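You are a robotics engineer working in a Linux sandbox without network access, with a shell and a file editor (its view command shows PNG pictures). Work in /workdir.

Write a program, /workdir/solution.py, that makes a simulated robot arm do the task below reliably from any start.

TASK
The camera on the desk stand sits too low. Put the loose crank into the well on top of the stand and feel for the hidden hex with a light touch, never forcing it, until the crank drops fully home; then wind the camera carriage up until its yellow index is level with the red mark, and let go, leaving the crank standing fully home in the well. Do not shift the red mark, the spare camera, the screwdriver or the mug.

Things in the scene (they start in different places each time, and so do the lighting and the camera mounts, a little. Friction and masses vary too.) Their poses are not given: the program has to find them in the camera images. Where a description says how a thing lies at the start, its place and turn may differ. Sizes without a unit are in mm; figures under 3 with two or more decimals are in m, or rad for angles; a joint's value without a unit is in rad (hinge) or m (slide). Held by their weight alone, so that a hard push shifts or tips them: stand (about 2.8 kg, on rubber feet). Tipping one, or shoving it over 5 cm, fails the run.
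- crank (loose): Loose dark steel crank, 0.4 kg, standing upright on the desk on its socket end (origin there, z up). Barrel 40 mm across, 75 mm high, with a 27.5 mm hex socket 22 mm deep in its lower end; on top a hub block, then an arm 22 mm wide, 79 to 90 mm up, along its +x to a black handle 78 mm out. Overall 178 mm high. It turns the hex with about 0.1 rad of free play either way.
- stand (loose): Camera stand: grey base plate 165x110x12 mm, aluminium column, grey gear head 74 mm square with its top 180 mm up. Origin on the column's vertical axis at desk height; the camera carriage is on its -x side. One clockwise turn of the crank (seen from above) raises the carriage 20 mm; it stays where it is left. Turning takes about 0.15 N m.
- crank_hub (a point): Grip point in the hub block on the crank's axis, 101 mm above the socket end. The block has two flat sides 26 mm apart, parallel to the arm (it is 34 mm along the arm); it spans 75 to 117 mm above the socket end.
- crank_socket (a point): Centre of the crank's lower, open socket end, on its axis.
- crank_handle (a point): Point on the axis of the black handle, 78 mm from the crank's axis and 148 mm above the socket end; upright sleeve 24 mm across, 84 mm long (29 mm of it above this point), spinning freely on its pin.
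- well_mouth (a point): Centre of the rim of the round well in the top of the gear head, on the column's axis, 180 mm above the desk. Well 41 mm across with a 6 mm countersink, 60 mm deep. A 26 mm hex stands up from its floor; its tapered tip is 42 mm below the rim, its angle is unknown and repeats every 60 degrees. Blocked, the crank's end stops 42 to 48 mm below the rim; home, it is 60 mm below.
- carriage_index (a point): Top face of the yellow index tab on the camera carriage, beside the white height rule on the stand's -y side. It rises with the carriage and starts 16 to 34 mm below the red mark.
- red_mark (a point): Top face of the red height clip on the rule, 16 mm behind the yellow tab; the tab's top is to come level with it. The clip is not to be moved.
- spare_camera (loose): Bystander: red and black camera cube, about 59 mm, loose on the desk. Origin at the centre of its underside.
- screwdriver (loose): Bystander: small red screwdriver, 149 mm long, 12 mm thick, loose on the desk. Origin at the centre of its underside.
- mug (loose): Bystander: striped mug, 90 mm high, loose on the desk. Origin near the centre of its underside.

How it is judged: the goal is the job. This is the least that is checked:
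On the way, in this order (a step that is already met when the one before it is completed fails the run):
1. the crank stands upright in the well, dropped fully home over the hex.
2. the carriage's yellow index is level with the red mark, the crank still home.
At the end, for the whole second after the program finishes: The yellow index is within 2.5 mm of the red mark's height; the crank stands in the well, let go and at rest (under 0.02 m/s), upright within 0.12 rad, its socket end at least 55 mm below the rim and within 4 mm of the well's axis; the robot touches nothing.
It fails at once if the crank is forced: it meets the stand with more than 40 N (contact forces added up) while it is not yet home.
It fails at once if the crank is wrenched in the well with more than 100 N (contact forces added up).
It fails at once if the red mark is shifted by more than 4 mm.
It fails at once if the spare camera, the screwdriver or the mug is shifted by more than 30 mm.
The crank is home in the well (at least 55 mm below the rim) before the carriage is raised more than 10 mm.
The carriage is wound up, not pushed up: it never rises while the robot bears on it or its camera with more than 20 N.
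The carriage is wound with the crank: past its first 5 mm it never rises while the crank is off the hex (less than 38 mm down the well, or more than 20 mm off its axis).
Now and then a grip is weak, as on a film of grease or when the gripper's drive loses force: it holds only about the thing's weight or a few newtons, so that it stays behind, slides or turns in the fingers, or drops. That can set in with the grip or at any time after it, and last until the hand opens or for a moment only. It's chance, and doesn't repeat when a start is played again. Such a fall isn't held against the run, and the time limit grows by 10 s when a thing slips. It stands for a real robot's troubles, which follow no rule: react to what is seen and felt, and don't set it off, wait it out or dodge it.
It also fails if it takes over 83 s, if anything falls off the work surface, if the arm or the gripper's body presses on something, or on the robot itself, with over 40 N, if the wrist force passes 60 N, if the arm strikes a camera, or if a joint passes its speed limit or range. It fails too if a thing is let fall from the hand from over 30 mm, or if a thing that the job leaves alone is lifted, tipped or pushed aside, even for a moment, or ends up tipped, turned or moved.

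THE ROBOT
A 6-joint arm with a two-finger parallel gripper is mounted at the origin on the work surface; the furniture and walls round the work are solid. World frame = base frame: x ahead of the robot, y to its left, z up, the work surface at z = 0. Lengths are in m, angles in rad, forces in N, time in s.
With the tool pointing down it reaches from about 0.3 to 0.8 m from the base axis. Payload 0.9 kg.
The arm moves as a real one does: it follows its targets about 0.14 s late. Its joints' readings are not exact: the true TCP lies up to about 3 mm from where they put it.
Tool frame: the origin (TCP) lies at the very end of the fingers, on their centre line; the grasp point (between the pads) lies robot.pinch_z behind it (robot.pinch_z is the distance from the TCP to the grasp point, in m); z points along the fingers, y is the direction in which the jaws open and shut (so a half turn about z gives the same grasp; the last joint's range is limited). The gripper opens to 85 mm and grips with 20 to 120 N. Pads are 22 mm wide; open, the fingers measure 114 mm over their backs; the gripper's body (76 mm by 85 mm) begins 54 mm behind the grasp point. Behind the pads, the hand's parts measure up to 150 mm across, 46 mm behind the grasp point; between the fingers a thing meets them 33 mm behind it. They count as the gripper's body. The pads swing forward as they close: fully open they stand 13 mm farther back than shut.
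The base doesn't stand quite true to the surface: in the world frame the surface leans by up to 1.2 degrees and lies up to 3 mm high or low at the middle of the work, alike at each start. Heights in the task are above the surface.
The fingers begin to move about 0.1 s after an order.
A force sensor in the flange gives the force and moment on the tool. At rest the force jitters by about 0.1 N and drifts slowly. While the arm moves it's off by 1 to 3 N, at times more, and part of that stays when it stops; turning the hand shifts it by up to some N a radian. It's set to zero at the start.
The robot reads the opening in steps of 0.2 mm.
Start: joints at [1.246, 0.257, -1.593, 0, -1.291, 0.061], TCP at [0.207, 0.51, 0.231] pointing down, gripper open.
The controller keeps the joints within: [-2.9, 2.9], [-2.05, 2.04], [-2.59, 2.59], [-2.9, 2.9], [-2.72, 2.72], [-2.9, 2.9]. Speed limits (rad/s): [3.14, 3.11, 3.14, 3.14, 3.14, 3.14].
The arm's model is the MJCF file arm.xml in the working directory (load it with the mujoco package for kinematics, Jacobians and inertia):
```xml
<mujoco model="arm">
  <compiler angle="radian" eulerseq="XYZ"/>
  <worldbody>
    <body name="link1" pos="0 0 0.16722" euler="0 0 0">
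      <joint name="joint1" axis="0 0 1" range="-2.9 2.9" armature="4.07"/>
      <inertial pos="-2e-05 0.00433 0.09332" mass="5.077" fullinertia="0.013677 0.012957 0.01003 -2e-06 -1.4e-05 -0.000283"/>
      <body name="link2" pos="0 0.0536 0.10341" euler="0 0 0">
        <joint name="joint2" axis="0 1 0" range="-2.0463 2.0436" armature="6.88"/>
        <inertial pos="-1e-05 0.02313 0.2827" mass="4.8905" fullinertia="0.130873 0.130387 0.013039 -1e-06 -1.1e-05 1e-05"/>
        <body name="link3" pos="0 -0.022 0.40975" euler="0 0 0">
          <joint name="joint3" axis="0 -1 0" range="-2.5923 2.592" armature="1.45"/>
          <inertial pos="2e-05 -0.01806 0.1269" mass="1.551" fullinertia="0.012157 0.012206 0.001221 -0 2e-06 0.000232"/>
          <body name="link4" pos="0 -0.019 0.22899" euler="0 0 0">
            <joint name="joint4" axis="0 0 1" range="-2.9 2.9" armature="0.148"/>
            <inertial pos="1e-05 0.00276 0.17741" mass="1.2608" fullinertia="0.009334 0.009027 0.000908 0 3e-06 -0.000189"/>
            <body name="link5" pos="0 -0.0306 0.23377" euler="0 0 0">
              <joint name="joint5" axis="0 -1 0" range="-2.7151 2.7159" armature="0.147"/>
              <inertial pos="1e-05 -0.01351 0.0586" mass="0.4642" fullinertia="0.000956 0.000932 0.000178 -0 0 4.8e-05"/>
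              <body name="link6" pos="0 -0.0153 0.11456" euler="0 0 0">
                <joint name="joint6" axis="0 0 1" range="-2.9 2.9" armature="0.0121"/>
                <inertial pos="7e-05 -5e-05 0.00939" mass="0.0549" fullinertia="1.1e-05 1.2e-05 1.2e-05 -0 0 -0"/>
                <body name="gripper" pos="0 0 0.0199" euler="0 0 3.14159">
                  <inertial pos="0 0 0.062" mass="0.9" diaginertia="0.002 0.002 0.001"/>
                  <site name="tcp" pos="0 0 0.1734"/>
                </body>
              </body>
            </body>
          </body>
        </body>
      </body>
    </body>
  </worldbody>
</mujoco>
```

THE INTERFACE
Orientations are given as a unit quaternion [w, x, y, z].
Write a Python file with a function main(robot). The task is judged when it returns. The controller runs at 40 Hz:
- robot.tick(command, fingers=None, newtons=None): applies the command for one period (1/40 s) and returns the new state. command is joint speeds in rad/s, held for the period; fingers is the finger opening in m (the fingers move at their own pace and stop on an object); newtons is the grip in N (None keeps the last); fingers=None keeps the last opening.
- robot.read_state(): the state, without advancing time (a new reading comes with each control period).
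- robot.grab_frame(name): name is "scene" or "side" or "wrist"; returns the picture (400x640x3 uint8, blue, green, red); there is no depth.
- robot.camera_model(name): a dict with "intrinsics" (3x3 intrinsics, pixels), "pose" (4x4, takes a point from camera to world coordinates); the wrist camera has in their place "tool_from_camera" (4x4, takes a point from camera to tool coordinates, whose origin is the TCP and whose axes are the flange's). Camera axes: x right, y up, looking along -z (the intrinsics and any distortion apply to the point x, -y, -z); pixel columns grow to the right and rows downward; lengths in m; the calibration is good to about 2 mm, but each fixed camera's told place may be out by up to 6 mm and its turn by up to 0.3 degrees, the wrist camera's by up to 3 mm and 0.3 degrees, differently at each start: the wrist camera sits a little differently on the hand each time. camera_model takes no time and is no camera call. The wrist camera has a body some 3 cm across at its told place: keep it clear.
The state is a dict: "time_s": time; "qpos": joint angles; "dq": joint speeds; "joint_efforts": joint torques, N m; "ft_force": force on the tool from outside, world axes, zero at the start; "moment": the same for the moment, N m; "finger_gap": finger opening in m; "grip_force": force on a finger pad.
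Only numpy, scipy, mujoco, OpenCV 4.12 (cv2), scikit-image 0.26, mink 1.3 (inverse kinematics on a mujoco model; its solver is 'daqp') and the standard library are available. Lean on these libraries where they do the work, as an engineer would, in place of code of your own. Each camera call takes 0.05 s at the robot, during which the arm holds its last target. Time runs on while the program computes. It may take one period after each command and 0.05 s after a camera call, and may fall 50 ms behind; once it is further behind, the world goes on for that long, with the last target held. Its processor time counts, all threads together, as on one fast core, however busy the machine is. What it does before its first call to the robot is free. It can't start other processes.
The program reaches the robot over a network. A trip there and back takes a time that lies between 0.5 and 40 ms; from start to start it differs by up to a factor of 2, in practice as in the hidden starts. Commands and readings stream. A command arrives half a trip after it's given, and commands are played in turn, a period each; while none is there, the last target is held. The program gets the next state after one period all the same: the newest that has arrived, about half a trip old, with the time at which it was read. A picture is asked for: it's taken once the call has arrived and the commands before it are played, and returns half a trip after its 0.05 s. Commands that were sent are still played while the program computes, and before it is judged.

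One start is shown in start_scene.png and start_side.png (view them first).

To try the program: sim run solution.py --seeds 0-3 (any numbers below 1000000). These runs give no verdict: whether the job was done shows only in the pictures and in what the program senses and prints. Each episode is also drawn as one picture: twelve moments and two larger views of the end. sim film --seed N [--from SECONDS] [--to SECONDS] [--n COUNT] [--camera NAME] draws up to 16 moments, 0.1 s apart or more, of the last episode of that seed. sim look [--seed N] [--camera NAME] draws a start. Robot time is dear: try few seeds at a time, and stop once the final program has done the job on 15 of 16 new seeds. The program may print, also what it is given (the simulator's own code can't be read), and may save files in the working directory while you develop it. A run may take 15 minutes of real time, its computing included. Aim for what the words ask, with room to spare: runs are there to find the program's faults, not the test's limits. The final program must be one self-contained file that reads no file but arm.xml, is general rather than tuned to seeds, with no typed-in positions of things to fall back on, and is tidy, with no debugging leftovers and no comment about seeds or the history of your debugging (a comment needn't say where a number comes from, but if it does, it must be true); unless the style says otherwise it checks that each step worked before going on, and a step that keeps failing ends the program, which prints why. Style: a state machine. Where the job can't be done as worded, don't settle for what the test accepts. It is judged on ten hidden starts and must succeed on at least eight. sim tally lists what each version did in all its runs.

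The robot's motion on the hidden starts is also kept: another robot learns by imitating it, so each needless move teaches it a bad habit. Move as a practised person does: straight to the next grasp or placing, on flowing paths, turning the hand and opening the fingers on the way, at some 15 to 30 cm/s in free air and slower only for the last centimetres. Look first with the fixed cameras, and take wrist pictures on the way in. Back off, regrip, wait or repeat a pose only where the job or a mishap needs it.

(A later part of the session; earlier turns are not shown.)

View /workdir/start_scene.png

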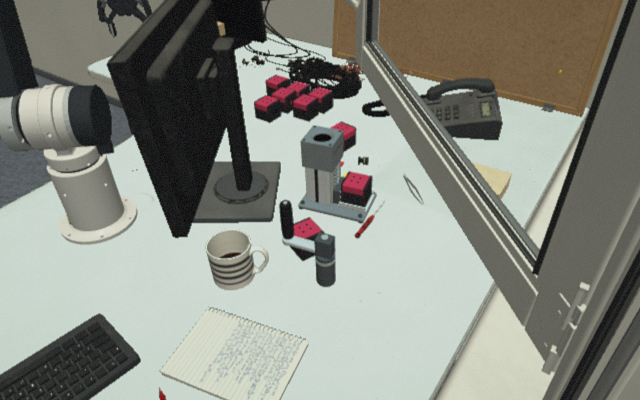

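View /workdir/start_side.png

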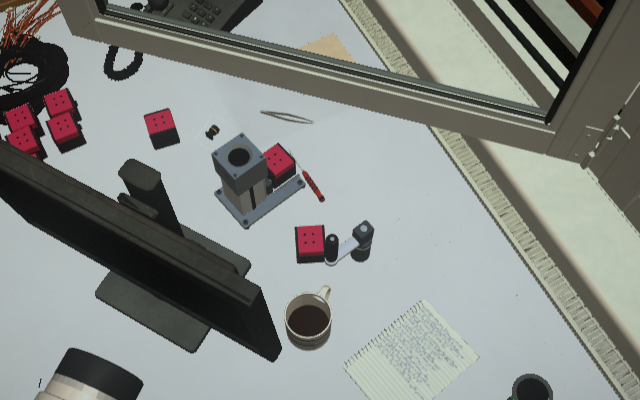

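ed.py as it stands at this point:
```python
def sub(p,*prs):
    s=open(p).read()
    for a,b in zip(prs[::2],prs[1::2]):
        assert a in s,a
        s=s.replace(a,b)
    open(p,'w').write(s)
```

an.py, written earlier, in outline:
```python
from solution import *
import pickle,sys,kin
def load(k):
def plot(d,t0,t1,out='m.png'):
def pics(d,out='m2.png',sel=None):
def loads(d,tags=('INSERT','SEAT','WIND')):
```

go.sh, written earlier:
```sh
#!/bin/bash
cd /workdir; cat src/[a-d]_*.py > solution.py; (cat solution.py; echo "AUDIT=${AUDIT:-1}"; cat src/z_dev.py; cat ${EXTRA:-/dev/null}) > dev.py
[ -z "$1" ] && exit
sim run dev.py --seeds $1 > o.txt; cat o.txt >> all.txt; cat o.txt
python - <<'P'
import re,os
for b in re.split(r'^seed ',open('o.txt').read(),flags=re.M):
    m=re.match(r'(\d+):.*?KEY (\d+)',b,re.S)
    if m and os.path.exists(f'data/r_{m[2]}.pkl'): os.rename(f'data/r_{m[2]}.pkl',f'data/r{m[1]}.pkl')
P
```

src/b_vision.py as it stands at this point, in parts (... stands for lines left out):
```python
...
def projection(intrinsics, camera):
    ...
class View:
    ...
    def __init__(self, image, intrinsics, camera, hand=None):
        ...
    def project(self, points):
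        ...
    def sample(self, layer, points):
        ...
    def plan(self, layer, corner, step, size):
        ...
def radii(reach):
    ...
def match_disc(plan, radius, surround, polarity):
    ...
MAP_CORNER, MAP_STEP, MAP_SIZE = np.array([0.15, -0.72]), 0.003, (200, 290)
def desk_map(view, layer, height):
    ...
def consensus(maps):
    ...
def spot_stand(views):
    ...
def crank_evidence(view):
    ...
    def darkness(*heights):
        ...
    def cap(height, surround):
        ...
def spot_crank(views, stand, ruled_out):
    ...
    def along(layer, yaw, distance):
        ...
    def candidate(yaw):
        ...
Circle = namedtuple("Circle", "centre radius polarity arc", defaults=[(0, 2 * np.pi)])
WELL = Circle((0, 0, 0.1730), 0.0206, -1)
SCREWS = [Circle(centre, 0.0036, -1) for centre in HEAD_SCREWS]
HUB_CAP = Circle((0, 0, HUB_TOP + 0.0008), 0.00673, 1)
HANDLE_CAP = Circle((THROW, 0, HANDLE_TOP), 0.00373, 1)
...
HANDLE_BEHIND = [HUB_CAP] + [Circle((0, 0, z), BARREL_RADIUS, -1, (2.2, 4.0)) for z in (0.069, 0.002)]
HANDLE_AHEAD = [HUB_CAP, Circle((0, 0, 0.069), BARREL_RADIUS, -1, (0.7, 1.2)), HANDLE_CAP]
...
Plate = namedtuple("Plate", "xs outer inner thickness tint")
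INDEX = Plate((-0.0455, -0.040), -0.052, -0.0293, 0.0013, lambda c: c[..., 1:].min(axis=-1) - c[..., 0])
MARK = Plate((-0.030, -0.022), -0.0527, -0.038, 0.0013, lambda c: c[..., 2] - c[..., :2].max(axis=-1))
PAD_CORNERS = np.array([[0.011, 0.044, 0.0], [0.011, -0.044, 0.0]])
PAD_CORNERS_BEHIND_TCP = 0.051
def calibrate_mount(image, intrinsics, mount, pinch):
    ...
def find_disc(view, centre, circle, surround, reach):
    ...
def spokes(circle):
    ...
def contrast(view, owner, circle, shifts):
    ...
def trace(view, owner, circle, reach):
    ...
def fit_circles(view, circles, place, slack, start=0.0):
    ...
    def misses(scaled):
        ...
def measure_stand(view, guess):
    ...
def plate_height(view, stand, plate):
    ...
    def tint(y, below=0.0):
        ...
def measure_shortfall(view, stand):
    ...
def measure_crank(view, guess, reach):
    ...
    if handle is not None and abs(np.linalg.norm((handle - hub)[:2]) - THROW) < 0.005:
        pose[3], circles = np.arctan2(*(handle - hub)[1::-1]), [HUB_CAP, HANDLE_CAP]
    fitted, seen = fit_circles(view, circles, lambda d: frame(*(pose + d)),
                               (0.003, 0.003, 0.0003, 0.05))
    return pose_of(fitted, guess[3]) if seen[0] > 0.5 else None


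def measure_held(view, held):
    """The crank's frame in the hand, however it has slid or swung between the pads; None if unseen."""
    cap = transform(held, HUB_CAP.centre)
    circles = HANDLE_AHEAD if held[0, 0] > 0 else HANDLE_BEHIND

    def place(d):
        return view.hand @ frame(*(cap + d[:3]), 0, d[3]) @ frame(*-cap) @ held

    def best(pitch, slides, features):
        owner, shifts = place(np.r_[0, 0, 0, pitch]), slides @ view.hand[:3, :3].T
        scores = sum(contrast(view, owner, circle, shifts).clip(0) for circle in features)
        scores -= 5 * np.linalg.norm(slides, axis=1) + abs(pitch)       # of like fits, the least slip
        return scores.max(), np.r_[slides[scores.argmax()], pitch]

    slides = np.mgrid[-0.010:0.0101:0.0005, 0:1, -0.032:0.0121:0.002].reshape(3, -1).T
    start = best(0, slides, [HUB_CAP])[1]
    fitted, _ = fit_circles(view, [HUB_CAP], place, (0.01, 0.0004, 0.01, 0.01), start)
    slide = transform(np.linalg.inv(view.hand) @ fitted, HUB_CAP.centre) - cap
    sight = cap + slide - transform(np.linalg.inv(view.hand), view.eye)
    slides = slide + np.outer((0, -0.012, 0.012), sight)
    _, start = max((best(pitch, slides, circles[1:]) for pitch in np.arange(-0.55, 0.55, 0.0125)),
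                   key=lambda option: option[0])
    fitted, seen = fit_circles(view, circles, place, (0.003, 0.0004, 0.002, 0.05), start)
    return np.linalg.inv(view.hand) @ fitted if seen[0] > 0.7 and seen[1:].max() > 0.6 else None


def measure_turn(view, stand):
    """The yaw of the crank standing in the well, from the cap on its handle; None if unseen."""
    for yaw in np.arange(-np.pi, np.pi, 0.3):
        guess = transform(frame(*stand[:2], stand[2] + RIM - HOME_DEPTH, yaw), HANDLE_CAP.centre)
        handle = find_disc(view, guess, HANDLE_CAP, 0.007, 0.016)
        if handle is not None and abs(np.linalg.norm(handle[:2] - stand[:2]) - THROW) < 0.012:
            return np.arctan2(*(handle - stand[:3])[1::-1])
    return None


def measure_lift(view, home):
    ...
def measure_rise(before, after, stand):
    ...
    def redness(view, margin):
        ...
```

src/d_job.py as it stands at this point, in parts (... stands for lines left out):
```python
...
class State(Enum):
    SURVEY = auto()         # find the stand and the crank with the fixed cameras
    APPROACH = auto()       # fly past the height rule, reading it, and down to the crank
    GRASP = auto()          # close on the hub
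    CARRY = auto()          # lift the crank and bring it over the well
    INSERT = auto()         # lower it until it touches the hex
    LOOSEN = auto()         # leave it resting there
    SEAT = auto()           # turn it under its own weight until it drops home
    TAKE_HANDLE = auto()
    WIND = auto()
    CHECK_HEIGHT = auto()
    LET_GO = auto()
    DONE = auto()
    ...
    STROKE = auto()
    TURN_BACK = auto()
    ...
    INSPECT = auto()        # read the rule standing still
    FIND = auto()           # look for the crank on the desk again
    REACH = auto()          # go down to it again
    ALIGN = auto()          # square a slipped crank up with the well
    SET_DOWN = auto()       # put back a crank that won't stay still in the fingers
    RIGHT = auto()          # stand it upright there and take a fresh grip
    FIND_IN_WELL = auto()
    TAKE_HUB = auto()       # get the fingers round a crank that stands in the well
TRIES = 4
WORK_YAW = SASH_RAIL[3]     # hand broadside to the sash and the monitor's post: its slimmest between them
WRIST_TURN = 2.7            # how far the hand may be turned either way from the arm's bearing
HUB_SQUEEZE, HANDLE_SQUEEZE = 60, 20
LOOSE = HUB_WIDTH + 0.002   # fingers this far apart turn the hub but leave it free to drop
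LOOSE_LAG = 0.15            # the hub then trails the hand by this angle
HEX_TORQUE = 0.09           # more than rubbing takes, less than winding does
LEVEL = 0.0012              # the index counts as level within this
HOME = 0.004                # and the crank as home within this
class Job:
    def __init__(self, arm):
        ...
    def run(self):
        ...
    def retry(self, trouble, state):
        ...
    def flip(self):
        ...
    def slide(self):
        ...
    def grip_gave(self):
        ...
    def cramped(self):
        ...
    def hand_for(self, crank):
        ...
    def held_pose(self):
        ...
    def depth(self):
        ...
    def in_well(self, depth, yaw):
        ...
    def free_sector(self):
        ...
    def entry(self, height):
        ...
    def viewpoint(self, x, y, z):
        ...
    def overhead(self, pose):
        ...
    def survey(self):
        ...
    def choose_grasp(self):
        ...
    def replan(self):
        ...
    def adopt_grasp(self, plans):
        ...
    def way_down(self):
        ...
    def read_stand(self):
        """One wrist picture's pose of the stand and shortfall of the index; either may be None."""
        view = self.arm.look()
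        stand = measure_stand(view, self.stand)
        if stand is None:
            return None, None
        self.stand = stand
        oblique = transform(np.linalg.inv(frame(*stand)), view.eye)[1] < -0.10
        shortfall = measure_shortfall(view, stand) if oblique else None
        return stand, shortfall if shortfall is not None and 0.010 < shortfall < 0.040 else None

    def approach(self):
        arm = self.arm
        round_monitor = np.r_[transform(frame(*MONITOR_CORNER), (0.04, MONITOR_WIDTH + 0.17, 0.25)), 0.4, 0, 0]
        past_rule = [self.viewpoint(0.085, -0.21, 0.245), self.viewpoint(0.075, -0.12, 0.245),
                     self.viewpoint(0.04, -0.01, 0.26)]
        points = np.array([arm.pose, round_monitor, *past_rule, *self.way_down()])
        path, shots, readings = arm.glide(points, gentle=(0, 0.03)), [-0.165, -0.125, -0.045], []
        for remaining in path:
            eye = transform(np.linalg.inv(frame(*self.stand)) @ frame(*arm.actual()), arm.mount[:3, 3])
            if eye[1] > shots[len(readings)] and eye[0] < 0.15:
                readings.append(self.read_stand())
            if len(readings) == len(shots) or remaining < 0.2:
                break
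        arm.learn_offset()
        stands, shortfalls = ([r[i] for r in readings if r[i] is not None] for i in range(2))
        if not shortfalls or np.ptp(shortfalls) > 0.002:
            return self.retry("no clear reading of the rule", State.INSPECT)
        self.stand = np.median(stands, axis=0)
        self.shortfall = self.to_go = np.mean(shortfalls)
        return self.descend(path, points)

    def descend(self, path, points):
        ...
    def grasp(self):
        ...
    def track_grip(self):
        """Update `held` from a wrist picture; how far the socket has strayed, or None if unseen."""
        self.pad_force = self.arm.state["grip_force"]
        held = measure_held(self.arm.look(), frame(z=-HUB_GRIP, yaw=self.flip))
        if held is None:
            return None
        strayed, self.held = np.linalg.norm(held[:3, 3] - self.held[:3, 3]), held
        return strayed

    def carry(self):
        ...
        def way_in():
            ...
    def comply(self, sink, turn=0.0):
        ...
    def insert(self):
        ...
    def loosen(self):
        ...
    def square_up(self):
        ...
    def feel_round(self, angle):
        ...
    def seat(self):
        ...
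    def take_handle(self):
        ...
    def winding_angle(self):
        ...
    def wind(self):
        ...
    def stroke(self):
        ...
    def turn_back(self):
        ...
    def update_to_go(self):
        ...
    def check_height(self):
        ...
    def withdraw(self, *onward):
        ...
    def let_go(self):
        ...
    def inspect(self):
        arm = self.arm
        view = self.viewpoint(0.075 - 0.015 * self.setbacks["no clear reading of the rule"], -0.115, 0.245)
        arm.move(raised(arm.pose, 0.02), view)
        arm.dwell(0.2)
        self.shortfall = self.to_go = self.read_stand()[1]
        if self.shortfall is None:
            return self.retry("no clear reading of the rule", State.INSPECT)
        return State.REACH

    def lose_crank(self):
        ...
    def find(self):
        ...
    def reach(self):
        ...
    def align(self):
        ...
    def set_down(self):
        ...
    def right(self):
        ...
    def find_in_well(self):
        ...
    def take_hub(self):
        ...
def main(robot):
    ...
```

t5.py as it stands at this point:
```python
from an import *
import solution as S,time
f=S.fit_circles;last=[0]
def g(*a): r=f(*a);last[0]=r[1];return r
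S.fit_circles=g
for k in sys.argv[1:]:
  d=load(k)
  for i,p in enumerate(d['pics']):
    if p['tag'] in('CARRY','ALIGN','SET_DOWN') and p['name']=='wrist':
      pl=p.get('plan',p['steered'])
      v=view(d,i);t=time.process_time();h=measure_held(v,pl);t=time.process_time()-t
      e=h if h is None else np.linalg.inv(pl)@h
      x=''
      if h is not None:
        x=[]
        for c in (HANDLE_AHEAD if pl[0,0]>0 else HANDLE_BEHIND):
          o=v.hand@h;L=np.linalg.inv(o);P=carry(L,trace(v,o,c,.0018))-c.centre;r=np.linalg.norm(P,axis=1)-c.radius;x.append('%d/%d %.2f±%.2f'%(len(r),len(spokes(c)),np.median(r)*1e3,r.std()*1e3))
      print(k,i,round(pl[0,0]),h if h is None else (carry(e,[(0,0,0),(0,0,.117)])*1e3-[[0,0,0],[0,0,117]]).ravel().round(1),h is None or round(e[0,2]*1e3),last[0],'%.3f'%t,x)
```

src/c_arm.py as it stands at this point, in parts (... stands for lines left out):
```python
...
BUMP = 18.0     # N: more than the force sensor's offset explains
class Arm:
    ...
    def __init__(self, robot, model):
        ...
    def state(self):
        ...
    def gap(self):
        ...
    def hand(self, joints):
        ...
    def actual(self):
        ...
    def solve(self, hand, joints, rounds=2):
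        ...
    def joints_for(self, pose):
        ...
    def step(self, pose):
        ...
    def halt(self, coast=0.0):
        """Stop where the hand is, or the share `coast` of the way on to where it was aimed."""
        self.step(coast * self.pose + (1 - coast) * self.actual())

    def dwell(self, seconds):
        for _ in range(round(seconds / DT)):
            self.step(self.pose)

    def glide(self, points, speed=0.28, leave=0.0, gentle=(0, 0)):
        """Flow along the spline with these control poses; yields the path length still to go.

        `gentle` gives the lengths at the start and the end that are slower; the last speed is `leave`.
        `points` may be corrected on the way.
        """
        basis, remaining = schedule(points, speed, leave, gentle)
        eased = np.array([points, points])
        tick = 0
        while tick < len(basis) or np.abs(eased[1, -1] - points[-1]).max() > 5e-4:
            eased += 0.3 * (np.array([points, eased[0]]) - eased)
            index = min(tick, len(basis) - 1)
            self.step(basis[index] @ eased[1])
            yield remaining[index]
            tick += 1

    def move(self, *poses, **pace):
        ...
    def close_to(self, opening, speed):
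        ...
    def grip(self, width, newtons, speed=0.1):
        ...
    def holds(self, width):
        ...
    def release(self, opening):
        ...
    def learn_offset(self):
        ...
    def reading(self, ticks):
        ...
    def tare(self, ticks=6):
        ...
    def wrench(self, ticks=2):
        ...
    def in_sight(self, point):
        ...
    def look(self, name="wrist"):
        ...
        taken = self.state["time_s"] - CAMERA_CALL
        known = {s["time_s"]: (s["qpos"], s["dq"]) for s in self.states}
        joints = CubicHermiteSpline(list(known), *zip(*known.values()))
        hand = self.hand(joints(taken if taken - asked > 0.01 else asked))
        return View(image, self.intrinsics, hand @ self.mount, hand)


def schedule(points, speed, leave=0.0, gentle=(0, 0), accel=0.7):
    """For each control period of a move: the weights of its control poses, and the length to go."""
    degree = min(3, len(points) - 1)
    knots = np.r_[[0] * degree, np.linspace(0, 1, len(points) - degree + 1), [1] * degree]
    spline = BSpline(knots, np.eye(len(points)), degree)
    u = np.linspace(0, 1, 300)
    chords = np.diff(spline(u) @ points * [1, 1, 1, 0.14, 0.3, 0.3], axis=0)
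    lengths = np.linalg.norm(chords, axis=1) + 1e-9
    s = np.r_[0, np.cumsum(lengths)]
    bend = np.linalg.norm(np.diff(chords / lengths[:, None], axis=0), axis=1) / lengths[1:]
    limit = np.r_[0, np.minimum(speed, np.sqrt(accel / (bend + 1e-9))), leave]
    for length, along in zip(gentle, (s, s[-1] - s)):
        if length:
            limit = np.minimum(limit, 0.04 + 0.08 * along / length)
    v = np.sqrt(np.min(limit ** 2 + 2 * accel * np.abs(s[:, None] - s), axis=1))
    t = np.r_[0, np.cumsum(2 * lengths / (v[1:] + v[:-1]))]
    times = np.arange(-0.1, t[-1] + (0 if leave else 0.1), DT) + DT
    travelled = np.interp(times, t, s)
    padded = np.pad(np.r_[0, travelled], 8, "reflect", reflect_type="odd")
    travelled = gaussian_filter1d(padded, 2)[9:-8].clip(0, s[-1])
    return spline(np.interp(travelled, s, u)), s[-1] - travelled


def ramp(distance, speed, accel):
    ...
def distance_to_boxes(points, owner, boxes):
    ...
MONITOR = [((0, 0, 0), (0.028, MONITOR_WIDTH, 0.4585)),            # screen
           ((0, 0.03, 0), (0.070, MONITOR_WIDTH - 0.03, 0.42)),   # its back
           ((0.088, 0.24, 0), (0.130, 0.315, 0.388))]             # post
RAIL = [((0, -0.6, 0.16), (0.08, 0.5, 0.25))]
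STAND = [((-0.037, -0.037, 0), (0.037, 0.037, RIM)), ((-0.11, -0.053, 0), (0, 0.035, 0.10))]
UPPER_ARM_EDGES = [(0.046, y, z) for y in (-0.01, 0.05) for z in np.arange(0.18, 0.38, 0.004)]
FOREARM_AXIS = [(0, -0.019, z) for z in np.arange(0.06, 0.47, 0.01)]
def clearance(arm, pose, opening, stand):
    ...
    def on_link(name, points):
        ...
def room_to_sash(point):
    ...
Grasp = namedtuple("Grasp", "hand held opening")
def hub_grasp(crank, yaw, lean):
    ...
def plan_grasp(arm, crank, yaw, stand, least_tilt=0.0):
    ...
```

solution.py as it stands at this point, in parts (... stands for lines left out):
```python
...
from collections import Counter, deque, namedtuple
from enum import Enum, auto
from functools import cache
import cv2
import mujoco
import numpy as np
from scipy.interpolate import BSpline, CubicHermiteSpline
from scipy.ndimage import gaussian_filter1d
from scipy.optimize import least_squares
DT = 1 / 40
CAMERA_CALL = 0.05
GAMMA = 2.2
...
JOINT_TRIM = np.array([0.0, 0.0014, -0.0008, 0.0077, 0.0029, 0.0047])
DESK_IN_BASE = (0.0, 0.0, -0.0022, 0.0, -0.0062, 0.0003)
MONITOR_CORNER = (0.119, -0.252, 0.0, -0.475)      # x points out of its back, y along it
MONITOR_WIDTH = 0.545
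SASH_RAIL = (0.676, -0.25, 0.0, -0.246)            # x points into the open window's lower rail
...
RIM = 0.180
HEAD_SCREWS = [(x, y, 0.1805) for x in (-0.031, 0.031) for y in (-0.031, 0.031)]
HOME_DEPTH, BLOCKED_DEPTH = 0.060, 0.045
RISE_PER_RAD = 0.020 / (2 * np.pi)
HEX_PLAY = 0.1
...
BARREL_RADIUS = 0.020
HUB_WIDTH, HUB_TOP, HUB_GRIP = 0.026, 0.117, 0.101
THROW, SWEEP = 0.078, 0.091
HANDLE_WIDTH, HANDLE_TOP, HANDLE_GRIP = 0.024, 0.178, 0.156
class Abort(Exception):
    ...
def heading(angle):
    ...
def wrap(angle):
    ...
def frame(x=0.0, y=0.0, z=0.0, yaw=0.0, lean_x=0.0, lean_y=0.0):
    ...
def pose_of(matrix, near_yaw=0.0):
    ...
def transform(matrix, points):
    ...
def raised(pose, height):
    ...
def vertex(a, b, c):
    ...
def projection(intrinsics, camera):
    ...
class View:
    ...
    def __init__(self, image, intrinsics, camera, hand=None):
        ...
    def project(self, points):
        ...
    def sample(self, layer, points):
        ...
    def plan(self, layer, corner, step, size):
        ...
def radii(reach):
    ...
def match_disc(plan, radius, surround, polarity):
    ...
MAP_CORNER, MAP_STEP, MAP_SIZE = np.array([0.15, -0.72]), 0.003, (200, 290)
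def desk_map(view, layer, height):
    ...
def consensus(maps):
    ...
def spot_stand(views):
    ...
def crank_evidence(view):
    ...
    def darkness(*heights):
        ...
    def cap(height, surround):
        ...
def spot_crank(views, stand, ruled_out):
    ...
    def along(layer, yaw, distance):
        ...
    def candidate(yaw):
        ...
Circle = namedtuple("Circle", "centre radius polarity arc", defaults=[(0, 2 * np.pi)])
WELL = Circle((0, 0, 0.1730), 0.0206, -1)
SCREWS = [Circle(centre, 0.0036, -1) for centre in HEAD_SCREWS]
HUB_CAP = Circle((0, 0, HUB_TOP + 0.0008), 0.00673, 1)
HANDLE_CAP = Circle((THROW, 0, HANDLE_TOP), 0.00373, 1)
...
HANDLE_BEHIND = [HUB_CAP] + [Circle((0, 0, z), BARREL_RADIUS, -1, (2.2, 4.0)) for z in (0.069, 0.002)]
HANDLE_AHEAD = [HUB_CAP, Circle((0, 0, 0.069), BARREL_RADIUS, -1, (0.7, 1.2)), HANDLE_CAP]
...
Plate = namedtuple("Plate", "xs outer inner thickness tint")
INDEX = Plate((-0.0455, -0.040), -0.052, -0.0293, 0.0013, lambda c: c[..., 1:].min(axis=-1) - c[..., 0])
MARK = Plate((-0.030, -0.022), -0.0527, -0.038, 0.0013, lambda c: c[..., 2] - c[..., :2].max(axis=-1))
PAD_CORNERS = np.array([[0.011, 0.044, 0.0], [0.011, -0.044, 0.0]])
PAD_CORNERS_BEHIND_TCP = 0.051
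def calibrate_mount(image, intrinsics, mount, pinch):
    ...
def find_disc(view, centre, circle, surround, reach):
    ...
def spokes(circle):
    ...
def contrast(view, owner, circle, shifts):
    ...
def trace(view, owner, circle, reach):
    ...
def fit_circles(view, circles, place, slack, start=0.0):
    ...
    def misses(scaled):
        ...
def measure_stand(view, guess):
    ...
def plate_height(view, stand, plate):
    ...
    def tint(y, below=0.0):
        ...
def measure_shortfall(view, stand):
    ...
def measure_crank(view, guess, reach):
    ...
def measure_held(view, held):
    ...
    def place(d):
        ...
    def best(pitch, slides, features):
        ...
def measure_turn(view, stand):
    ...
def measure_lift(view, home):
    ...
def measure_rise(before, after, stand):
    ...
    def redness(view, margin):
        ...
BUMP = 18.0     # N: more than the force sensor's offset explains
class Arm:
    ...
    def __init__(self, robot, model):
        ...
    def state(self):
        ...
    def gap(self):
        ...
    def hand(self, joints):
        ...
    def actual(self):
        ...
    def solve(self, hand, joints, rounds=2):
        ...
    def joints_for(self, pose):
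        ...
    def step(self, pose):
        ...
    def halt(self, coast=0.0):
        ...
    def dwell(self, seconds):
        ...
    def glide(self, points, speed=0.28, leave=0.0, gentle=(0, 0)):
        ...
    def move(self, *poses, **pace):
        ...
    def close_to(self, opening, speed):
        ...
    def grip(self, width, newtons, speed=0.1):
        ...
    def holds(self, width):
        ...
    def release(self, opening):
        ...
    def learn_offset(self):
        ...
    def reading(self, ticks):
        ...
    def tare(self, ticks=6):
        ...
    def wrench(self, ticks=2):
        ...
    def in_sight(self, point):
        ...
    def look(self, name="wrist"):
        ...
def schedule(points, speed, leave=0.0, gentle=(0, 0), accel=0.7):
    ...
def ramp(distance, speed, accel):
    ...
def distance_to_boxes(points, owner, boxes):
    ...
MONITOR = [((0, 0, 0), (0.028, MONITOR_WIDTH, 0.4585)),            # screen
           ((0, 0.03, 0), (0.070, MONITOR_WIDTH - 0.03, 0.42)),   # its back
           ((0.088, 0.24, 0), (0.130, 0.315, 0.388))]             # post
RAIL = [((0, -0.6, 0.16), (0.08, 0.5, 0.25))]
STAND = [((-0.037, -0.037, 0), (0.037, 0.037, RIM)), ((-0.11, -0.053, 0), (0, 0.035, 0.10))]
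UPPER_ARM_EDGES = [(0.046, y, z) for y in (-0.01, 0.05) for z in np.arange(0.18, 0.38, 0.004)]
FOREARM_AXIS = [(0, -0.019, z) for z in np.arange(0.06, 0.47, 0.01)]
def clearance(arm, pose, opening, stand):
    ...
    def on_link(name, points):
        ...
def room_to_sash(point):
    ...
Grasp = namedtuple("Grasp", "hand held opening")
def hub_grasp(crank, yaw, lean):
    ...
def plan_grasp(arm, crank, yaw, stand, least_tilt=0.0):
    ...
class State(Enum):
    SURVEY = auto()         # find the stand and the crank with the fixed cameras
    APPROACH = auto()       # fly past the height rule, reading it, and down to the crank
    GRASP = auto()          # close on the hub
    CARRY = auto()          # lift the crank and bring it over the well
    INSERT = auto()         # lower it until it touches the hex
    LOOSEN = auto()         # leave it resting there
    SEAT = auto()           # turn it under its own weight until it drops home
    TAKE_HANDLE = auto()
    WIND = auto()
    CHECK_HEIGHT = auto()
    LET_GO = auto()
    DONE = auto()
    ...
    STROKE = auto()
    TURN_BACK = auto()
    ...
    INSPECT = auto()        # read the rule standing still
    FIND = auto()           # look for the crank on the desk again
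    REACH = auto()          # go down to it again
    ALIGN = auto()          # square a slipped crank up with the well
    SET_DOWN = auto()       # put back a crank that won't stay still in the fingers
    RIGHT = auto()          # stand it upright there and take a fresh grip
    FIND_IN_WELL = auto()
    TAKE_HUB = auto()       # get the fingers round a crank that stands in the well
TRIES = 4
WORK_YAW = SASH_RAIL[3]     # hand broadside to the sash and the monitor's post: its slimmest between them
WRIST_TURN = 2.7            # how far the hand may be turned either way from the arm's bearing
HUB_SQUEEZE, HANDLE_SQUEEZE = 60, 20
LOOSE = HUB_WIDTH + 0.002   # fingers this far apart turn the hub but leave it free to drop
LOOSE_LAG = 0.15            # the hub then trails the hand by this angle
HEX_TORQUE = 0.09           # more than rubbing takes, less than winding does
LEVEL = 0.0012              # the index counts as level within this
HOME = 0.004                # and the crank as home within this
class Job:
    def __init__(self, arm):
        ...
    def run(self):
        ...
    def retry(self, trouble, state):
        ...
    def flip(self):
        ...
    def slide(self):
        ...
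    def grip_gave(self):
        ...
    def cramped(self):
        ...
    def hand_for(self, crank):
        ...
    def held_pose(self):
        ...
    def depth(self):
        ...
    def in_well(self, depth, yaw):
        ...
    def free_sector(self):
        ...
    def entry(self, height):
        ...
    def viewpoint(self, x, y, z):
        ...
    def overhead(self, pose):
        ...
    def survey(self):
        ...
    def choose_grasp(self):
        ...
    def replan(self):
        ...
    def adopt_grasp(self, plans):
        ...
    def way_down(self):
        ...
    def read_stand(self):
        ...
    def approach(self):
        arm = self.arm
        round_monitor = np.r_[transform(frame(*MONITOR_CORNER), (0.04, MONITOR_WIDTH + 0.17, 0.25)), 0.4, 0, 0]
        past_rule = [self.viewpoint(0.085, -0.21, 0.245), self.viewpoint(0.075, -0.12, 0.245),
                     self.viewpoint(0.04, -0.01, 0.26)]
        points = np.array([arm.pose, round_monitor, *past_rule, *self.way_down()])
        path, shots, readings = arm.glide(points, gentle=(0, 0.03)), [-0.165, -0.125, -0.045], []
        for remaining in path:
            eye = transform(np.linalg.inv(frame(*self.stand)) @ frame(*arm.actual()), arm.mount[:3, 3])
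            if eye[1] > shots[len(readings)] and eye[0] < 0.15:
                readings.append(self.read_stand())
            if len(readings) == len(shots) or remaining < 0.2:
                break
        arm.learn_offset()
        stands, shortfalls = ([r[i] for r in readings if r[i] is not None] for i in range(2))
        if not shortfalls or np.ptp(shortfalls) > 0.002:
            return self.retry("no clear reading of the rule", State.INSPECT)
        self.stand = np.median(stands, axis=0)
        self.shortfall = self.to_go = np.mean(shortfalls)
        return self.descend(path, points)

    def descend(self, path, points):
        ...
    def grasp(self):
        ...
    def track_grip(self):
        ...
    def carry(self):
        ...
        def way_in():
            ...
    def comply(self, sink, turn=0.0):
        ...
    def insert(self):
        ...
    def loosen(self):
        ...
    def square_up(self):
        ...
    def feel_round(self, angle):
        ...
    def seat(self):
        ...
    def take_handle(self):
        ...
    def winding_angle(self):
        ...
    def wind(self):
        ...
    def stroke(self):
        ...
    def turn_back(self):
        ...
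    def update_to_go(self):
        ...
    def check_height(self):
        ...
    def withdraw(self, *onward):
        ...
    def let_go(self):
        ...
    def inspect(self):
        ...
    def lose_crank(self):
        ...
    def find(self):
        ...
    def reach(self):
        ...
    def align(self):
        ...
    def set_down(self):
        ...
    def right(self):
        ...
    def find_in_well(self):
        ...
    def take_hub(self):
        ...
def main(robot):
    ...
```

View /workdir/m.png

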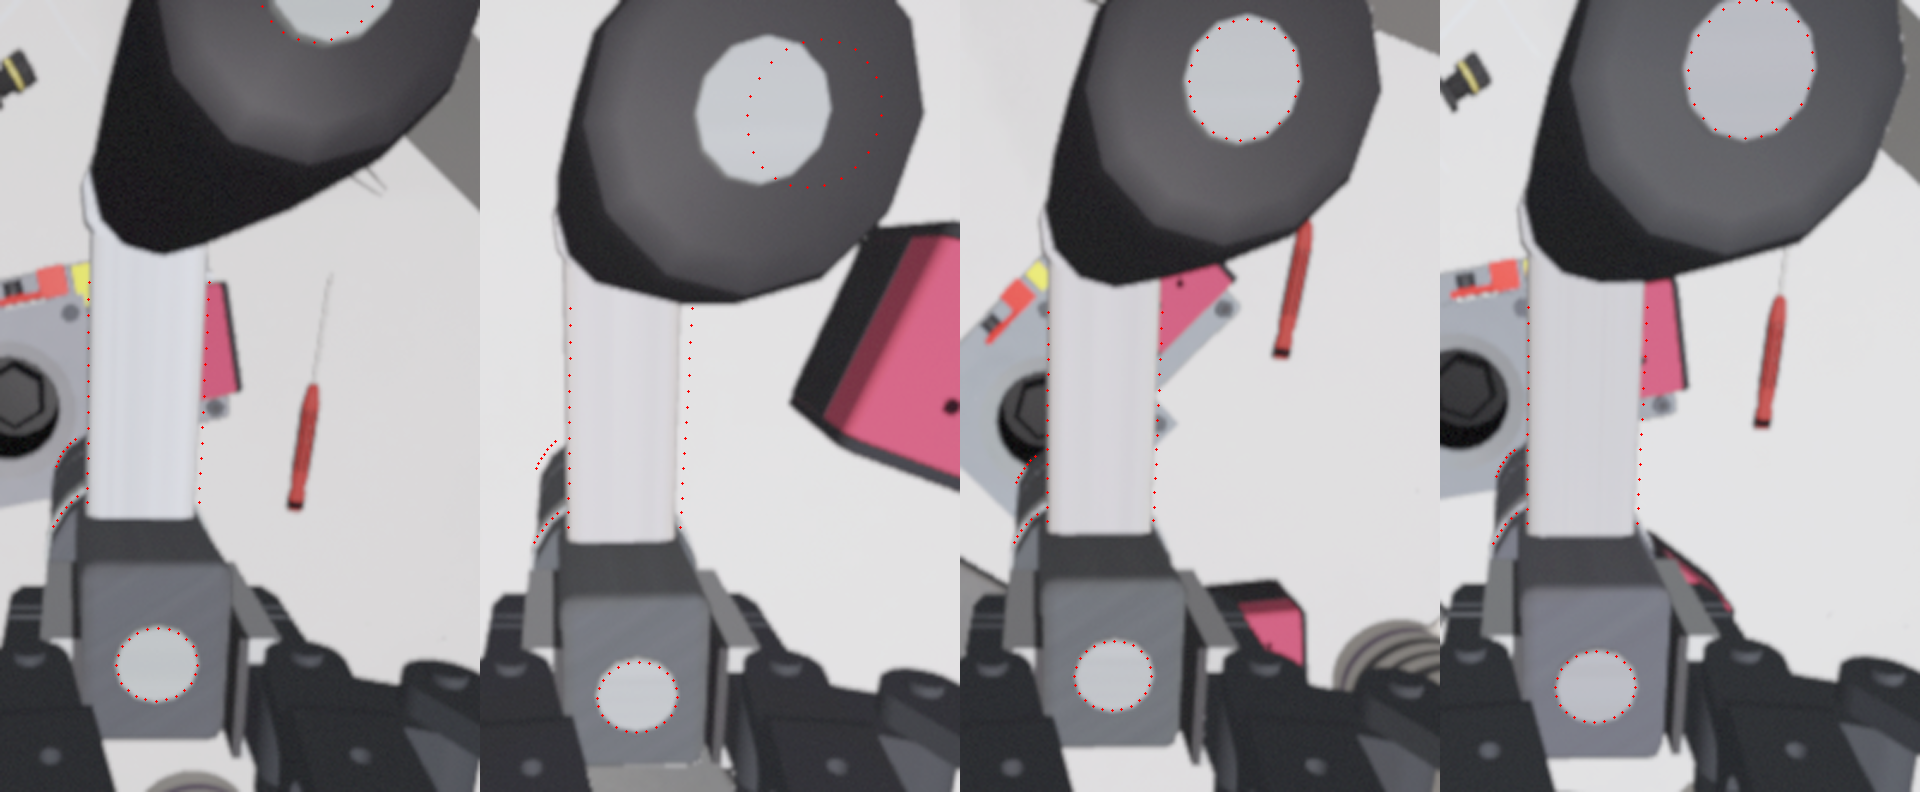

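```bash
cd /workdir && python - <<'E'
from ed import sub
s=open('src/b_vision.py').read()
a=s.index("def measure_held");b=s.index("def measure_turn")
s=s[:a]+'''def measure_held(view, expected):
    """The crank's frame in the hand, however it has slid or swung between the pads; None if unseen."""
    ahead = expected[0, 0] > 0
    square, circles = frame(z=-HUB_GRIP, yaw=0 if ahead else np.pi), HANDLE_AHEAD if ahead else HANDLE_BEHIND
    cap, to_hand = transform(square, HUB_CAP.centre), np.linalg.inv(view.hand)

    def place(d):
        """The crank in the desk frame, moved in the hand by x, y, z, yaw and pitch about its hub's cap."""
        return view.hand @ frame(*(cap + d[:3]), *d[3:]) @ frame(*-cap) @ square

    def best(pitch, moves, features):
        owner = place(np.r_[0, 0, 0, 0, pitch])
        scores = -5 * np.linalg.norm(moves[:, :3], axis=1) - abs(pitch)         # of like fits, the least slip
        for circle in features:
            shifts = moves[:, :3] + np.outer(moves[:, 3], (0, circle.centre[0], 0))
            scores += contrast(view, owner, circle, shifts @ view.hand[:3, :3].T).clip(0)
        return scores.max(), np.r_[moves[scores.argmax()], pitch]

    slides = np.mgrid[-0.010:0.0101:0.0005, 0:1, -0.032:0.0121:0.002, 0:1].reshape(4, -1).T
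    fitted, seen = fit_circles(view, [HUB_CAP], place, (0.01, 0.0004, 0.01, 0.01, 0.01), best(0, slides, [HUB_CAP])[1])
    if seen[0] < 0.7:
        return None
    found = transform(to_hand @ fitted, HUB_CAP.centre)
    sight = found - transform(to_hand, view.eye)
    moves = np.array([np.r_[found - cap + range_error * sight, yaw] for range_error in (0, -0.012, 0.012)
                      for yaw in sorted(np.linspace(-0.07, 0.07, 11), key=abs)])
    _, start = max((best(pitch, moves, circles[1:]) for pitch in np.arange(-0.55, 0.55, 0.0125)),
                   key=lambda option: option[0])
    fitted, seen = fit_circles(view, circles, place, (0.003, 0.0004, 0.002, 0.03, 0.05), start)
    if seen[0] > 0.7 and seen[1:].max() > 0.6:
        return to_hand @ fitted
    # With only the cap to go by, the crank counts as found if it is where it was.
    moved = found - transform(expected, HUB_CAP.centre)
    return frame(*moved) @ expected if np.linalg.norm(moved) < 0.003 else None


'''+s[b:]
open('src/b_vision.py','w').write(s)
sub('src/d_job.py','measure_held(self.arm.look(), frame(z=-HUB_GRIP, yaw=self.flip))','measure_held(self.arm.look(), self.held)')
sub('t5.py',"round(e[0,2]*1e3),last[0],'%.3f'%t,x)","(round(e[0,2]*1e3),round(e[1,0]*1e3)),last[0],'%.3f'%t)")
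E
./go.sh; python t5.py 101 1010 100 12 1 11 0 16 21 9 7 22 5 6 2 8 4 3; python - <<'E'
from an import *
import solution as S
f=S.fit_circles;last=[0]
def g(*a): r=f(*a);last[0]=r;return r
S.fit_circles=g
for k in (100,11):
  d=load(k);st=d['job']['stand'];print(st*1e3,d['job']['shortfall'])
  for i,p in enumerate(d['pics']):
    if p['tag'] in('APPROACH','INSPECT') and i<7:
      v=view(d,i);last[0]=None;s=measure_stand(v,st*[1,1,0,1,0,0]);q=pose_of(last[0][0],st[3]) if last[0] else st
      print(k,p['tag'],s is None,(q-st)[:4]*1e3,last[0] and last[0][1],(measure_shortfall(v,q) or 0)*1e3,transform(np.linalg.inv(frame(*st)),v.eye))
E
```

```text
101 8 1 [-0.6 -0.  -0.3  1.5 -0.  -0.3] (18, 32) [1.   0.67 1.  ] 0.040
101 9 1 [-0.6 -0.  -0.3  1.5 -0.  -0.3] (18, 32) [1.   0.67 1.  ] 0.039
1010 8 1 [-4.6 -0.  -4.7  2.3 -0.  -4.9] (58, 7) [1.   0.83 0.79] 0.041
1010 9 1 [-4.6 -0.1 -4.7  2.3 -0.1 -4.9] (59, 8) [1.   0.83 0.79] 0.043
1010 10 1 [-5.  -0.1 -4.8  2.2 -0.1 -5. ] (62, 7) [1.   1.   0.79] 0.042
100 9 1 [-0.  -0.  -1.2  2.6 -0.  -1.2] (23, 1) [1.   0.67 0.88] 0.042
100 10 1 [-5.3 -0.1 -2.6  2.9 -0.1 -2.9] (70, -1) [1.   1.   0.71] 0.039
100 11 1 [-4.6 -0.  -2.4  3.  -0.  -2.7] (65, 1) [1.   0.83 0.71] 0.040
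12 8 1 [ 0.5 -0.2 -1.4  4.6 -0.2 -1.4] (35, -14) [1.   1.   0.21] 0.040
12 9 1 [ 0.4 -0.1 -1.4  4.6 -0.1 -1.4] (36, -15) [1.   1.   0.21] 0.040
1 8 1 [ -0.9  -0.2 -12.    3.8  -0.2 -12.1] (40, -2) [1.   0.83 0.79] 0.043
1 12 1 [-1.2 -0.  -2.8  2.  -0.  -2.8] (28, 3) [1.   0.67 0.79] 0.043
1 13 1 [-1.1 -0.  -2.7  2.  -0.  -2.8] (27, 3) [1.   0.83 0.75] 0.042
11 8 1 [0.  0.1 0.1 1.  0.1 0.1] (8, 18) [1.  0.5 1. ] 0.053
11 9 1 [0.  0.1 0.1 1.  0.1 0.1] (8, 18) [1.  0.5 1. ] 0.073
11 10 1 [0.  0.1 0.1 1.  0.1 0.1] (8, 18) [1.  0.5 1. ] 0.077
0 8 -1 [ 0.9 -0.3 -0.1  1.1 -0.3 -0.1] (1, 0) [1.   0.95 0.85] 0.076
0 9 -1 [ 1.  -0.3  0.   1.  -0.3  0. ] (0, 0) [1.   0.95 0.8 ] 0.065
16 9 -1 [ 0.4 -0.  -0.3  0.  -0.  -0.3] (-4, 0) [1.  0.9 1. ] 0.069
16 10 -1 [ 0.4 -0.  -0.2 -0.1 -0.  -0.2] (-4, 0) [1.   0.95 0.95] 0.071
21 8 1 [ 0.7 -0.  -0.3  0.3 -0.  -0.3] (-3, 8) [1.   0.67 0.71] 0.070
21 9 1 [ 0.8 -0.  -0.3  0.4 -0.  -0.3] (-3, 8) [1.   0.83 0.71] 0.060
21 10 1 [-0.5 -0.1 -9.1  0.5 -0.1 -9.1] (9, 6) [1.   0.67 1.  ] 0.051
9 8 -1 [ 1.6  0.  -1.   1.9  0.  -1. ] (2, 0) [1.   0.95 1.  ] 0.043
9 9 -1 [ 1.6 -0.  -0.8  1.7 -0.  -0.8] (1, 0) [1.   0.95 0.9 ] 0.041
7 8 1 [ 0.4 -0.   0.   0.  -0.   0. ] (-4, 6) [1.   0.5  0.79] 0.038
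7 9 1 [-0.1 -0.1 -0.1 -0.1 -0.1 -0.1] (0, 6) [1.   0.5  0.79] 0.038
7 10 1 [-0.1 -0.1 -0.1 -0.1 -0.1 -0.1] (0, 6) [1.   0.5  0.79] 0.039
7 11 1 [ 0.3 -0.   0.   0.  -0.   0. ] (-3, 6) [1.   0.5  0.79] 0.039
7 14 1 [ 0.5 -0.  -0.4 -0.1 -0.  -0.4] (-5, 8) [1.   0.17 0.88] 0.041
7 15 1 [-0.1 -0.1 -0.5 -0.2 -0.1 -0.5] (-1, 8) [1.   0.5  0.88] 0.042
22 8 -1 [-0.6 -0.1 -9.7 -0.1 -0.1 -9.7] (4, 0) [1. 1. 1.] 0.044
22 10 -1 [ 0.1 -0.2  0.5  0.2 -0.2  0.5] (1, 0) [1.   0.95 1.  ] 0.054
22 11 -1 [ 0.1 -0.1  0.4  0.2 -0.1  0.4] (2, 0) [1.   0.95 0.95] 0.043
5 8 1 [ 1.2 -0.  -0.2  0.6 -0.  -0.2] (-5, 0) [1.   0.83 0.79] 0.049
5 9 1 [ 0.9 -0.1 -0.3  0.6 -0.1 -0.3] (-3, -1) [1.   1.   0.79] 0.048
6 8 1 [ 1.4  0.  -0.3  0.8  0.  -0.3] (-5, 7) [1.   0.83 0.83] 0.053
6 9 1 [ 1.1 -0.  -0.5  0.8 -0.  -0.5] (-2, 6) [1.   1.   0.79] 0.053
2 8 -1 [-2.5  0.1 -1.7 -0.4  0.1 -1.8] (17, 0) [1.   0.95 1.  ] 0.045
2 9 -1 [-2.2 -0.1 -1.6 -0.7 -0.1 -1.6] (13, 0) [1.   1.   0.15] 0.046
8 8 -1 [ -1.   -0.  -11.6  -0.5  -0.  -11.6] (4, 0) [1.   0.95 1.  ] 0.071
8 9 -1 None True [0.12] 0.014
8 10 -1 None True [0.12] 0.013
8 11 -1 None True [0.21] 0.015
8 14 -1 [ 0.6 -0.1 -0.   0.4 -0.1 -0. ] (-2, 0) [1.   0.95 1.  ] 0.076
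8 15 -1 [ 0.4 -0.1 -0.2  0.5 -0.1 -0.2] (0, 0) [1.   1.   0.95] 0.075
4 8 -1 [-3.8 -0.1 -1.5  0.7 -0.1 -1.6] (38, 0) [1.   0.95 1.  ] 0.045
4 9 -1 [-4.  -0.2 -1.7  0.8 -0.2 -1.8] (41, 0) [1.  0.9 0.7] 0.056
3 8 -1 [ 0.8 -0.2  1.   0.8 -0.2  1. ] (0, 0) [1.   0.95 1.  ] 0.041
3 9 -1 [ 0.8 -0.2  0.9  0.8 -0.2  0.9] (1, 0) [1.   0.95 1.  ] 0.042
[ 503.99 -255.04    0.57 2123.35    0.      0.  ] 0.029436408513651063
100 APPROACH False [-2.69 -2.37 -0.53 -2.29] [1.   0.79 0.   0.88 0.96] 27.391201417148984 [-0.   -0.17  0.37]
100 APPROACH False [-1.8  -2.5  -0.28  3.82] [1.   0.96 1.   0.71 0.88] 29.89631521070895 [-0.01 -0.12  0.38]
100 APPROACH False [-0.79 -3.08 -0.37 16.72] [1.   1.   1.   0.83 0.88] 8.75605070621413 [-0.05 -0.04  0.39]
100 INSPECT False [ 0.01  0.02  0.03 -0.55] [1.   0.96 1.   1.   0.96] 29.464300429834054 [-0.   -0.15  0.37]
[ 486.9  -255.65    3.8  2111.31    0.      0.  ] 0.0180175175194823
11 APPROACH False [ 0.04  0.17 -2.89  6.36] [1.   0.88 1.   0.71 1.  ] 17.403035442724065 [-0.   -0.16  0.37]
11 APPROACH False [-1.7  -1.05 -3.3   4.89] [0.96 0.88 0.96 0.75 0.92] 17.47400492094785 [-0.01 -0.12  0.37]
11 APPROACH False [-0.03  0.07 -2.48  1.82] [0.79 1.   0.83 0.92 0.83] 0.0 [-0.02 -0.04  0.38]
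11 APPROACH False [-0.4  -0.16 -2.12 -7.14] [1.   0.88 1.   0.96 0.75] 0.0 [-0.02  0.01  0.39]
```

```bash
cd /workdir && python - <<'E'
from ed import sub
s=open('src/c_arm.py').read()
a=s.index("    def glide(");b=s.index("        eased = np.array([points, points])")
s=s[:a]+'''    def glide(self, points, **pace):
        """Flow along the spline with these control poses; yields the path length still to go.

        `points` may be corrected on the way. For `pace`, see schedule().
        """
        basis, remaining = schedule(points, **pace)
'''+s[b:]
open('src/c_arm.py','w').write(s)
sub('src/c_arm.py','''def schedule(points, speed, leave=0.0, gentle=(0, 0), accel=0.7):
    """For each control period of a move: the weights of its control poses, and the length to go."""
''','''def schedule(points, speed=0.28, leave=0.0, gentle=(0, 0), linger=None, accel=0.7):
    """For each control period of a move: the weights of its control poses, and the length to go.

    The move ends at speed `leave`. It is slower over the lengths `gentle` at its start and its end,
    and where it passes the pose `linger`.
    """
''','''    chords = np.diff(spline(u) @ points * [1, 1, 1, 0.14, 0.3, 0.3], axis=0)
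''','''    path = spline(u) @ points
    chords = np.diff(path * [1, 1, 1, 0.14, 0.3, 0.3], axis=0)
''','''    v = np.sqrt(np.min(''','''    if linger is not None:
        passing = s[np.linalg.norm((path - linger)[:, :2], axis=1).argmin()]
        limit = np.where(np.abs(s - passing) < 0.03, np.minimum(limit, 0.12), limit)
    v = np.sqrt(np.min(''')
sub('src/d_job.py','''        path, shots, readings = arm.glide(points, gentle=(0, 0.03)), [-0.165, -0.125, -0.045], []
''','''        path = arm.glide(points, gentle=(0, 0.03), linger=past_rule[1])     # at full speed the pictures may blur
        shots, readings = [-0.155, -0.125], []
''','''        arm.learn_offset()
        stands, shortfalls = ([r[i] for r in readings if r[i] is not None] for i in range(2))
        if not shortfalls or np.ptp(shortfalls) > 0.002:
            return self.retry("no clear reading of the rule", State.INSPECT)
        self.stand = np.median(stands, axis=0)
        self.shortfall = self.to_go = np.mean(shortfalls)
''','''        arm.learn_offset()
        readings = [reading for reading in readings if reading is not None]
        if not readings or np.ptp(readings) > 0.0015:
            return self.retry("no clear reading of the rule", State.INSPECT)
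        self.shortfall = self.to_go = np.mean(readings)
''','''        """One wrist picture's pose of the stand and shortfall of the index; either may be None."""
        view = self.arm.look()
        stand = measure_stand(view, self.stand)
        if stand is None:
            return None, None
        self.stand = stand
        oblique = transform(np.linalg.inv(frame(*stand)), view.eye)[1] < -0.10
        shortfall = measure_shortfall(view, stand) if oblique else None
        return stand, shortfall if shortfall is not None and 0.010 < shortfall < 0.040 else None
''','''        """Update `stand` from a wrist picture; the index's shortfall in it, or None if that is unclear."""
        view = self.arm.look()
        stand = measure_stand(view, self.stand)
        if stand is None:
            return None
        self.stand = stand
        shortfall = measure_shortfall(view, stand)
        return shortfall if shortfall is not None and 0.010 < shortfall < 0.040 else None
''','self.read_stand()[1]','self.read_stand()')
E
cat > e1.py <<'E'

_d=Job.descend
def _c(s,path,points):
    for _ in range(12): next(path)
    s.arm.dwell(.3);print(s.stand,s.shortfall)
    s.arm.move(s.viewpoint(.075,-.115,.245));s.arm.dwell(.4);x=s.read_stand();print(s.stand,x);raise Abort('dev')
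Job.descend=_c
E
EXTRA=e1.py AUDIT=0 ./go.sh 100,11; python - <<'E'
from an import *
for k in (100,11):
  d=load(k);st=d['job']['stand'];L=d['log'];t=np.array([l['t'] for l in L]);A=np.array([l['act'] for l in L]);V=np.linalg.norm(np.gradient(A[:,:3],t,axis=0),axis=1)
  for i in (3,4,5):
      v=view(d,i);s=measure_stand(v,st*[1,1,0,1,0,0])
      print(k,(s-st)[:4]*1e3,measure_shortfall(v,s)*1e3,transform(np.linalg.inv(frame(*st)),v.eye),np.interp(d['pics'][i]['s']['time_s']-.06,t,V).round(3))
  print(V[120:190:2])
E
```

```text
seed 100: ran (7.92 s, 0.08 s of it while the program computed)
  peaks (forces smoothed over 0.04 s; joint_speed as a share of its limit): {'wrist_N': 1.3, 'joint_speed': 0.47}
  printed:
    KEY 116799
      0.0 s  SURVEY
      0.1 s  APPROACH
    [ 0.5029 -0.2565  0.0004  2.1267  0.      0.    ] 0.029414030881583918
    [ 0.504  -0.255   0.0008  2.1238  0.      0.    ] 0.029477422183653436
    Stopped: dev.
    END 6.4667 0.029414030881583918
    Stopped: x
seed 11: ran (7.86 s, 0.05 s of it while the program computed)
  peaks (forces smoothed over 0.04 s; joint_speed as a share of its limit): {'wrist_N': 1.69, 'joint_speed': 0.15}
  printed:
    KEY 95741
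      0.0 s  SURVEY
      0.1 s  APPROACH
    [ 0.4871 -0.2554  0.0007  2.1157  0.      0.    ] 0.018055488428506607
    [ 0.4886 -0.2542  0.0014  2.1159  0.      0.    ] 0.018500628193537247
    Stopped: dev.
    END 6.4083 0.018055488428506607
    Stopped: x
seed 11 drawn, picture: /workdir/pics/film_60_11.png
seed 100 drawn, picture: /workdir/pics/film_60_100.png
2 run
100 [-1.27 -1.08 -0.32  0.48] 29.302685704546334 [-0.   -0.16  0.37] 0.117
100 [-1.57 -2.1  -0.61  3.98] 29.42056164967975 [-0.01 -0.12  0.37] 0.164
100 [-0.05 -0.05 -0.18 -0.26] 29.511798196380724 [ 0.01 -0.15  0.37] 0.005
[0.27 0.27 0.27 0.26 0.25 0.23 0.2  0.17 0.14 0.13 0.13 0.12 0.12 0.12 0.1  0.08 0.08 0.11 0.13 0.16 0.17 0.15 0.17 0.2  0.22 0.23 0.23 0.19 0.12 0.05 0.02 0.   0.   0.   0.  ]
11 [-1.02 -0.71 -0.19  1.09] 18.265284938344408 [-0.   -0.16  0.37] 0.117
11 [-2.59 -1.98 -0.63 -0.34] 17.76730499321172 [-0.01 -0.12  0.37] 0.151
11 [-0.13 -0.03 -0.15  1.32] 18.425576243793927 [ 0.01 -0.15  0.37] 0.001
[0.27 0.27 0.27 0.26 0.25 0.23 0.2  0.18 0.16 0.14 0.12 0.12 0.12 0.12 0.1  0.08 0.08 0.11 0.13 0.15 0.14 0.14 0.19 0.24 0.26 0.27 0.26 0.19 0.09 0.03 0.01 0.01 0.   0.   0.  ]
```

```bash
cd /workdir && python - <<'E'
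s=open('src/d_job.py').read()
a=s.index("        shots, readings = [-0.155");b=s.index("        return self.descend(path, points)")
s=s[:a]+'''        shots, stands, shortfalls = [-0.160, -0.143], [], []
        for remaining in path:
            eye = transform(np.linalg.inv(frame(*self.stand)) @ frame(*arm.actual()), arm.mount[:3, 3])
            if eye[1] > shots[0] and eye[0] < 0.15:
                shots.pop(0)
                if (shortfall := self.read_stand()) is not None:
                    stands.append(self.stand)
                    shortfalls.append(shortfall)
            if not shots or remaining < 0.2:
                break
        arm.learn_offset()
        if not shortfalls or np.ptp(shortfalls) > 0.0015:
            return self.retry("no clear reading of the rule", State.INSPECT)
        self.stand = np.mean(stands, axis=0)
        self.shortfall = self.to_go = np.mean(shortfalls)
'''+s[b:]
open('src/d_job.py','w').write(s)
E
./go.sh; python fake.py | awk '{print $1,$2,$NF}' | tr '\n' ';'; awk 'length>120' solution.py; AUDIT=1 ./go.sh 100-101; python - <<'E'
from an import *
for k in (100,101):
  d=load(k);st=d['job']['stand'];print(st*1e3)
  for i in (3,4):
      v=view(d,i);s=measure_stand(v,st*[1,1,0,1,0,0]);print(k,(s-st)[:4]*1e3,measure_shortfall(v,s)*1e3)
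  for tags in (('INSERT',),('WIND',)):
    o=loads(d,tags);m=max(o,key=lambda x:x[4]);print(tags,'%.1f'%m[1],m[2],m[3],'%.0f'%m[4], 'Fz',min(x[2][2] for x in o).round(1),max(x[2][2] for x in o).round(1))
E
```

```text
0 [] 2;1 [] 2;2 [] 2;3 [] 2;4 [] 2;5 [] 2;6 [] 2;7 [] 2;8 [] 2;9 [] 2;10 [] 2;11 [] 2;12 [] 2;13 [] 2;14 [] 2;15 [] 2;16 [] 2;17 [] 2;18 [] 2;19 [] 2;20 [] 2;21 [] 2;22 [] 2;23 [] 2;seed 100: ran (25.13 s, 0.07 s of it while the program computed)
  peaks (forces smoothed over 0.04 s; joint_speed as a share of its limit): {'wrist_N': 10.9, 'joint_speed': 0.55}
  printed:
    KEY 116799
      0.0 s  SURVEY
      0.1 s  APPROACH
      7.2 s  GRASP
      7.9 s  CARRY
     10.3 s  INSERT
     12.3 s  LOOSEN
     12.5 s  SEAT
     12.9 s  TAKE_HANDLE
     14.5 s  WIND
     19.8 s  CHECK_HEIGHT
             the index is +0.3 mm from the mark
     19.8 s  LET_GO
    Done: the index is level with the mark and the crank stands home in the well.
    END 20.9583 0.029272122937952602
    AUDIT [ 0.503  -0.256   0.0007  2.1233  0.      0.    ] [ 0.0234 -0.1799  0.2413] 0.003372818482703599
seed 101: ran (22.99 s, 0.05 s of it while the program computed)
  peaks (forces smoothed over 0.04 s; joint_speed as a share of its limit): {'wrist_N': 9.28, 'joint_speed': 0.43}
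  printed:
    KEY 110546
      0.0 s  SURVEY
      0.1 s  APPROACH
      6.1 s  GRASP
      6.7 s  CARRY
      9.1 s  INSERT
     10.9 s  LOOSEN
     11.1 s  SEAT
     11.7 s  TAKE_HANDLE
     13.3 s  WIND
     17.6 s  CHECK_HEIGHT
             the index is -0.1 mm from the mark
     17.7 s  LET_GO
    Done: the index is level with the mark and the crank stands home in the well.
    END 18.9583 0.022722962020301538
    AUDIT [ 0.5133 -0.1839  0.0009  2.4561  0.      0.    ] [ 0.0241 -0.1798  0.2404] 0.0002397955228151949
seed 100 drawn, picture: /workdir/pics/film_62_100.png
seed 101 drawn, picture: /workdir/pics/film_62_101.png
2 run
[ 502.97 -255.99    0.65 2123.34    0.      0.  ]
100 [-0.14 -0.04 -0.18 -0.08] 29.135655470370462
100 [ 0.07  0.01 -0.05  0.18] 29.408515723251732
('INSERT',) 10.5 [ 0.71 -1.51  0.53] [0.38 0.18 0.  ] 32 Fz 0.1 4.1
('WIND',) 15.0 [-3.52  3.71 -2.81] [-0.36 -0.23  0.34] 49 Fz -5.5 5.6
[ 513.33 -183.92    0.85 2456.15    0.      0.  ]
101 [-0.04 -0.07 -0.19  1.46] 22.61537787445893
101 [-0.01  0.02  0.05 -1.46] 22.835655099769703
('INSERT',) 9.4 [ 0.05  0.82 -0.9 ] [-0.23  0.03  0.02] 22 Fz -0.9 3.4
('WIND',) 14.9 [ 4.56  0.17 -2.8 ] [-0.03  0.42  0.34] 49 Fz -6.8 4.9
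```

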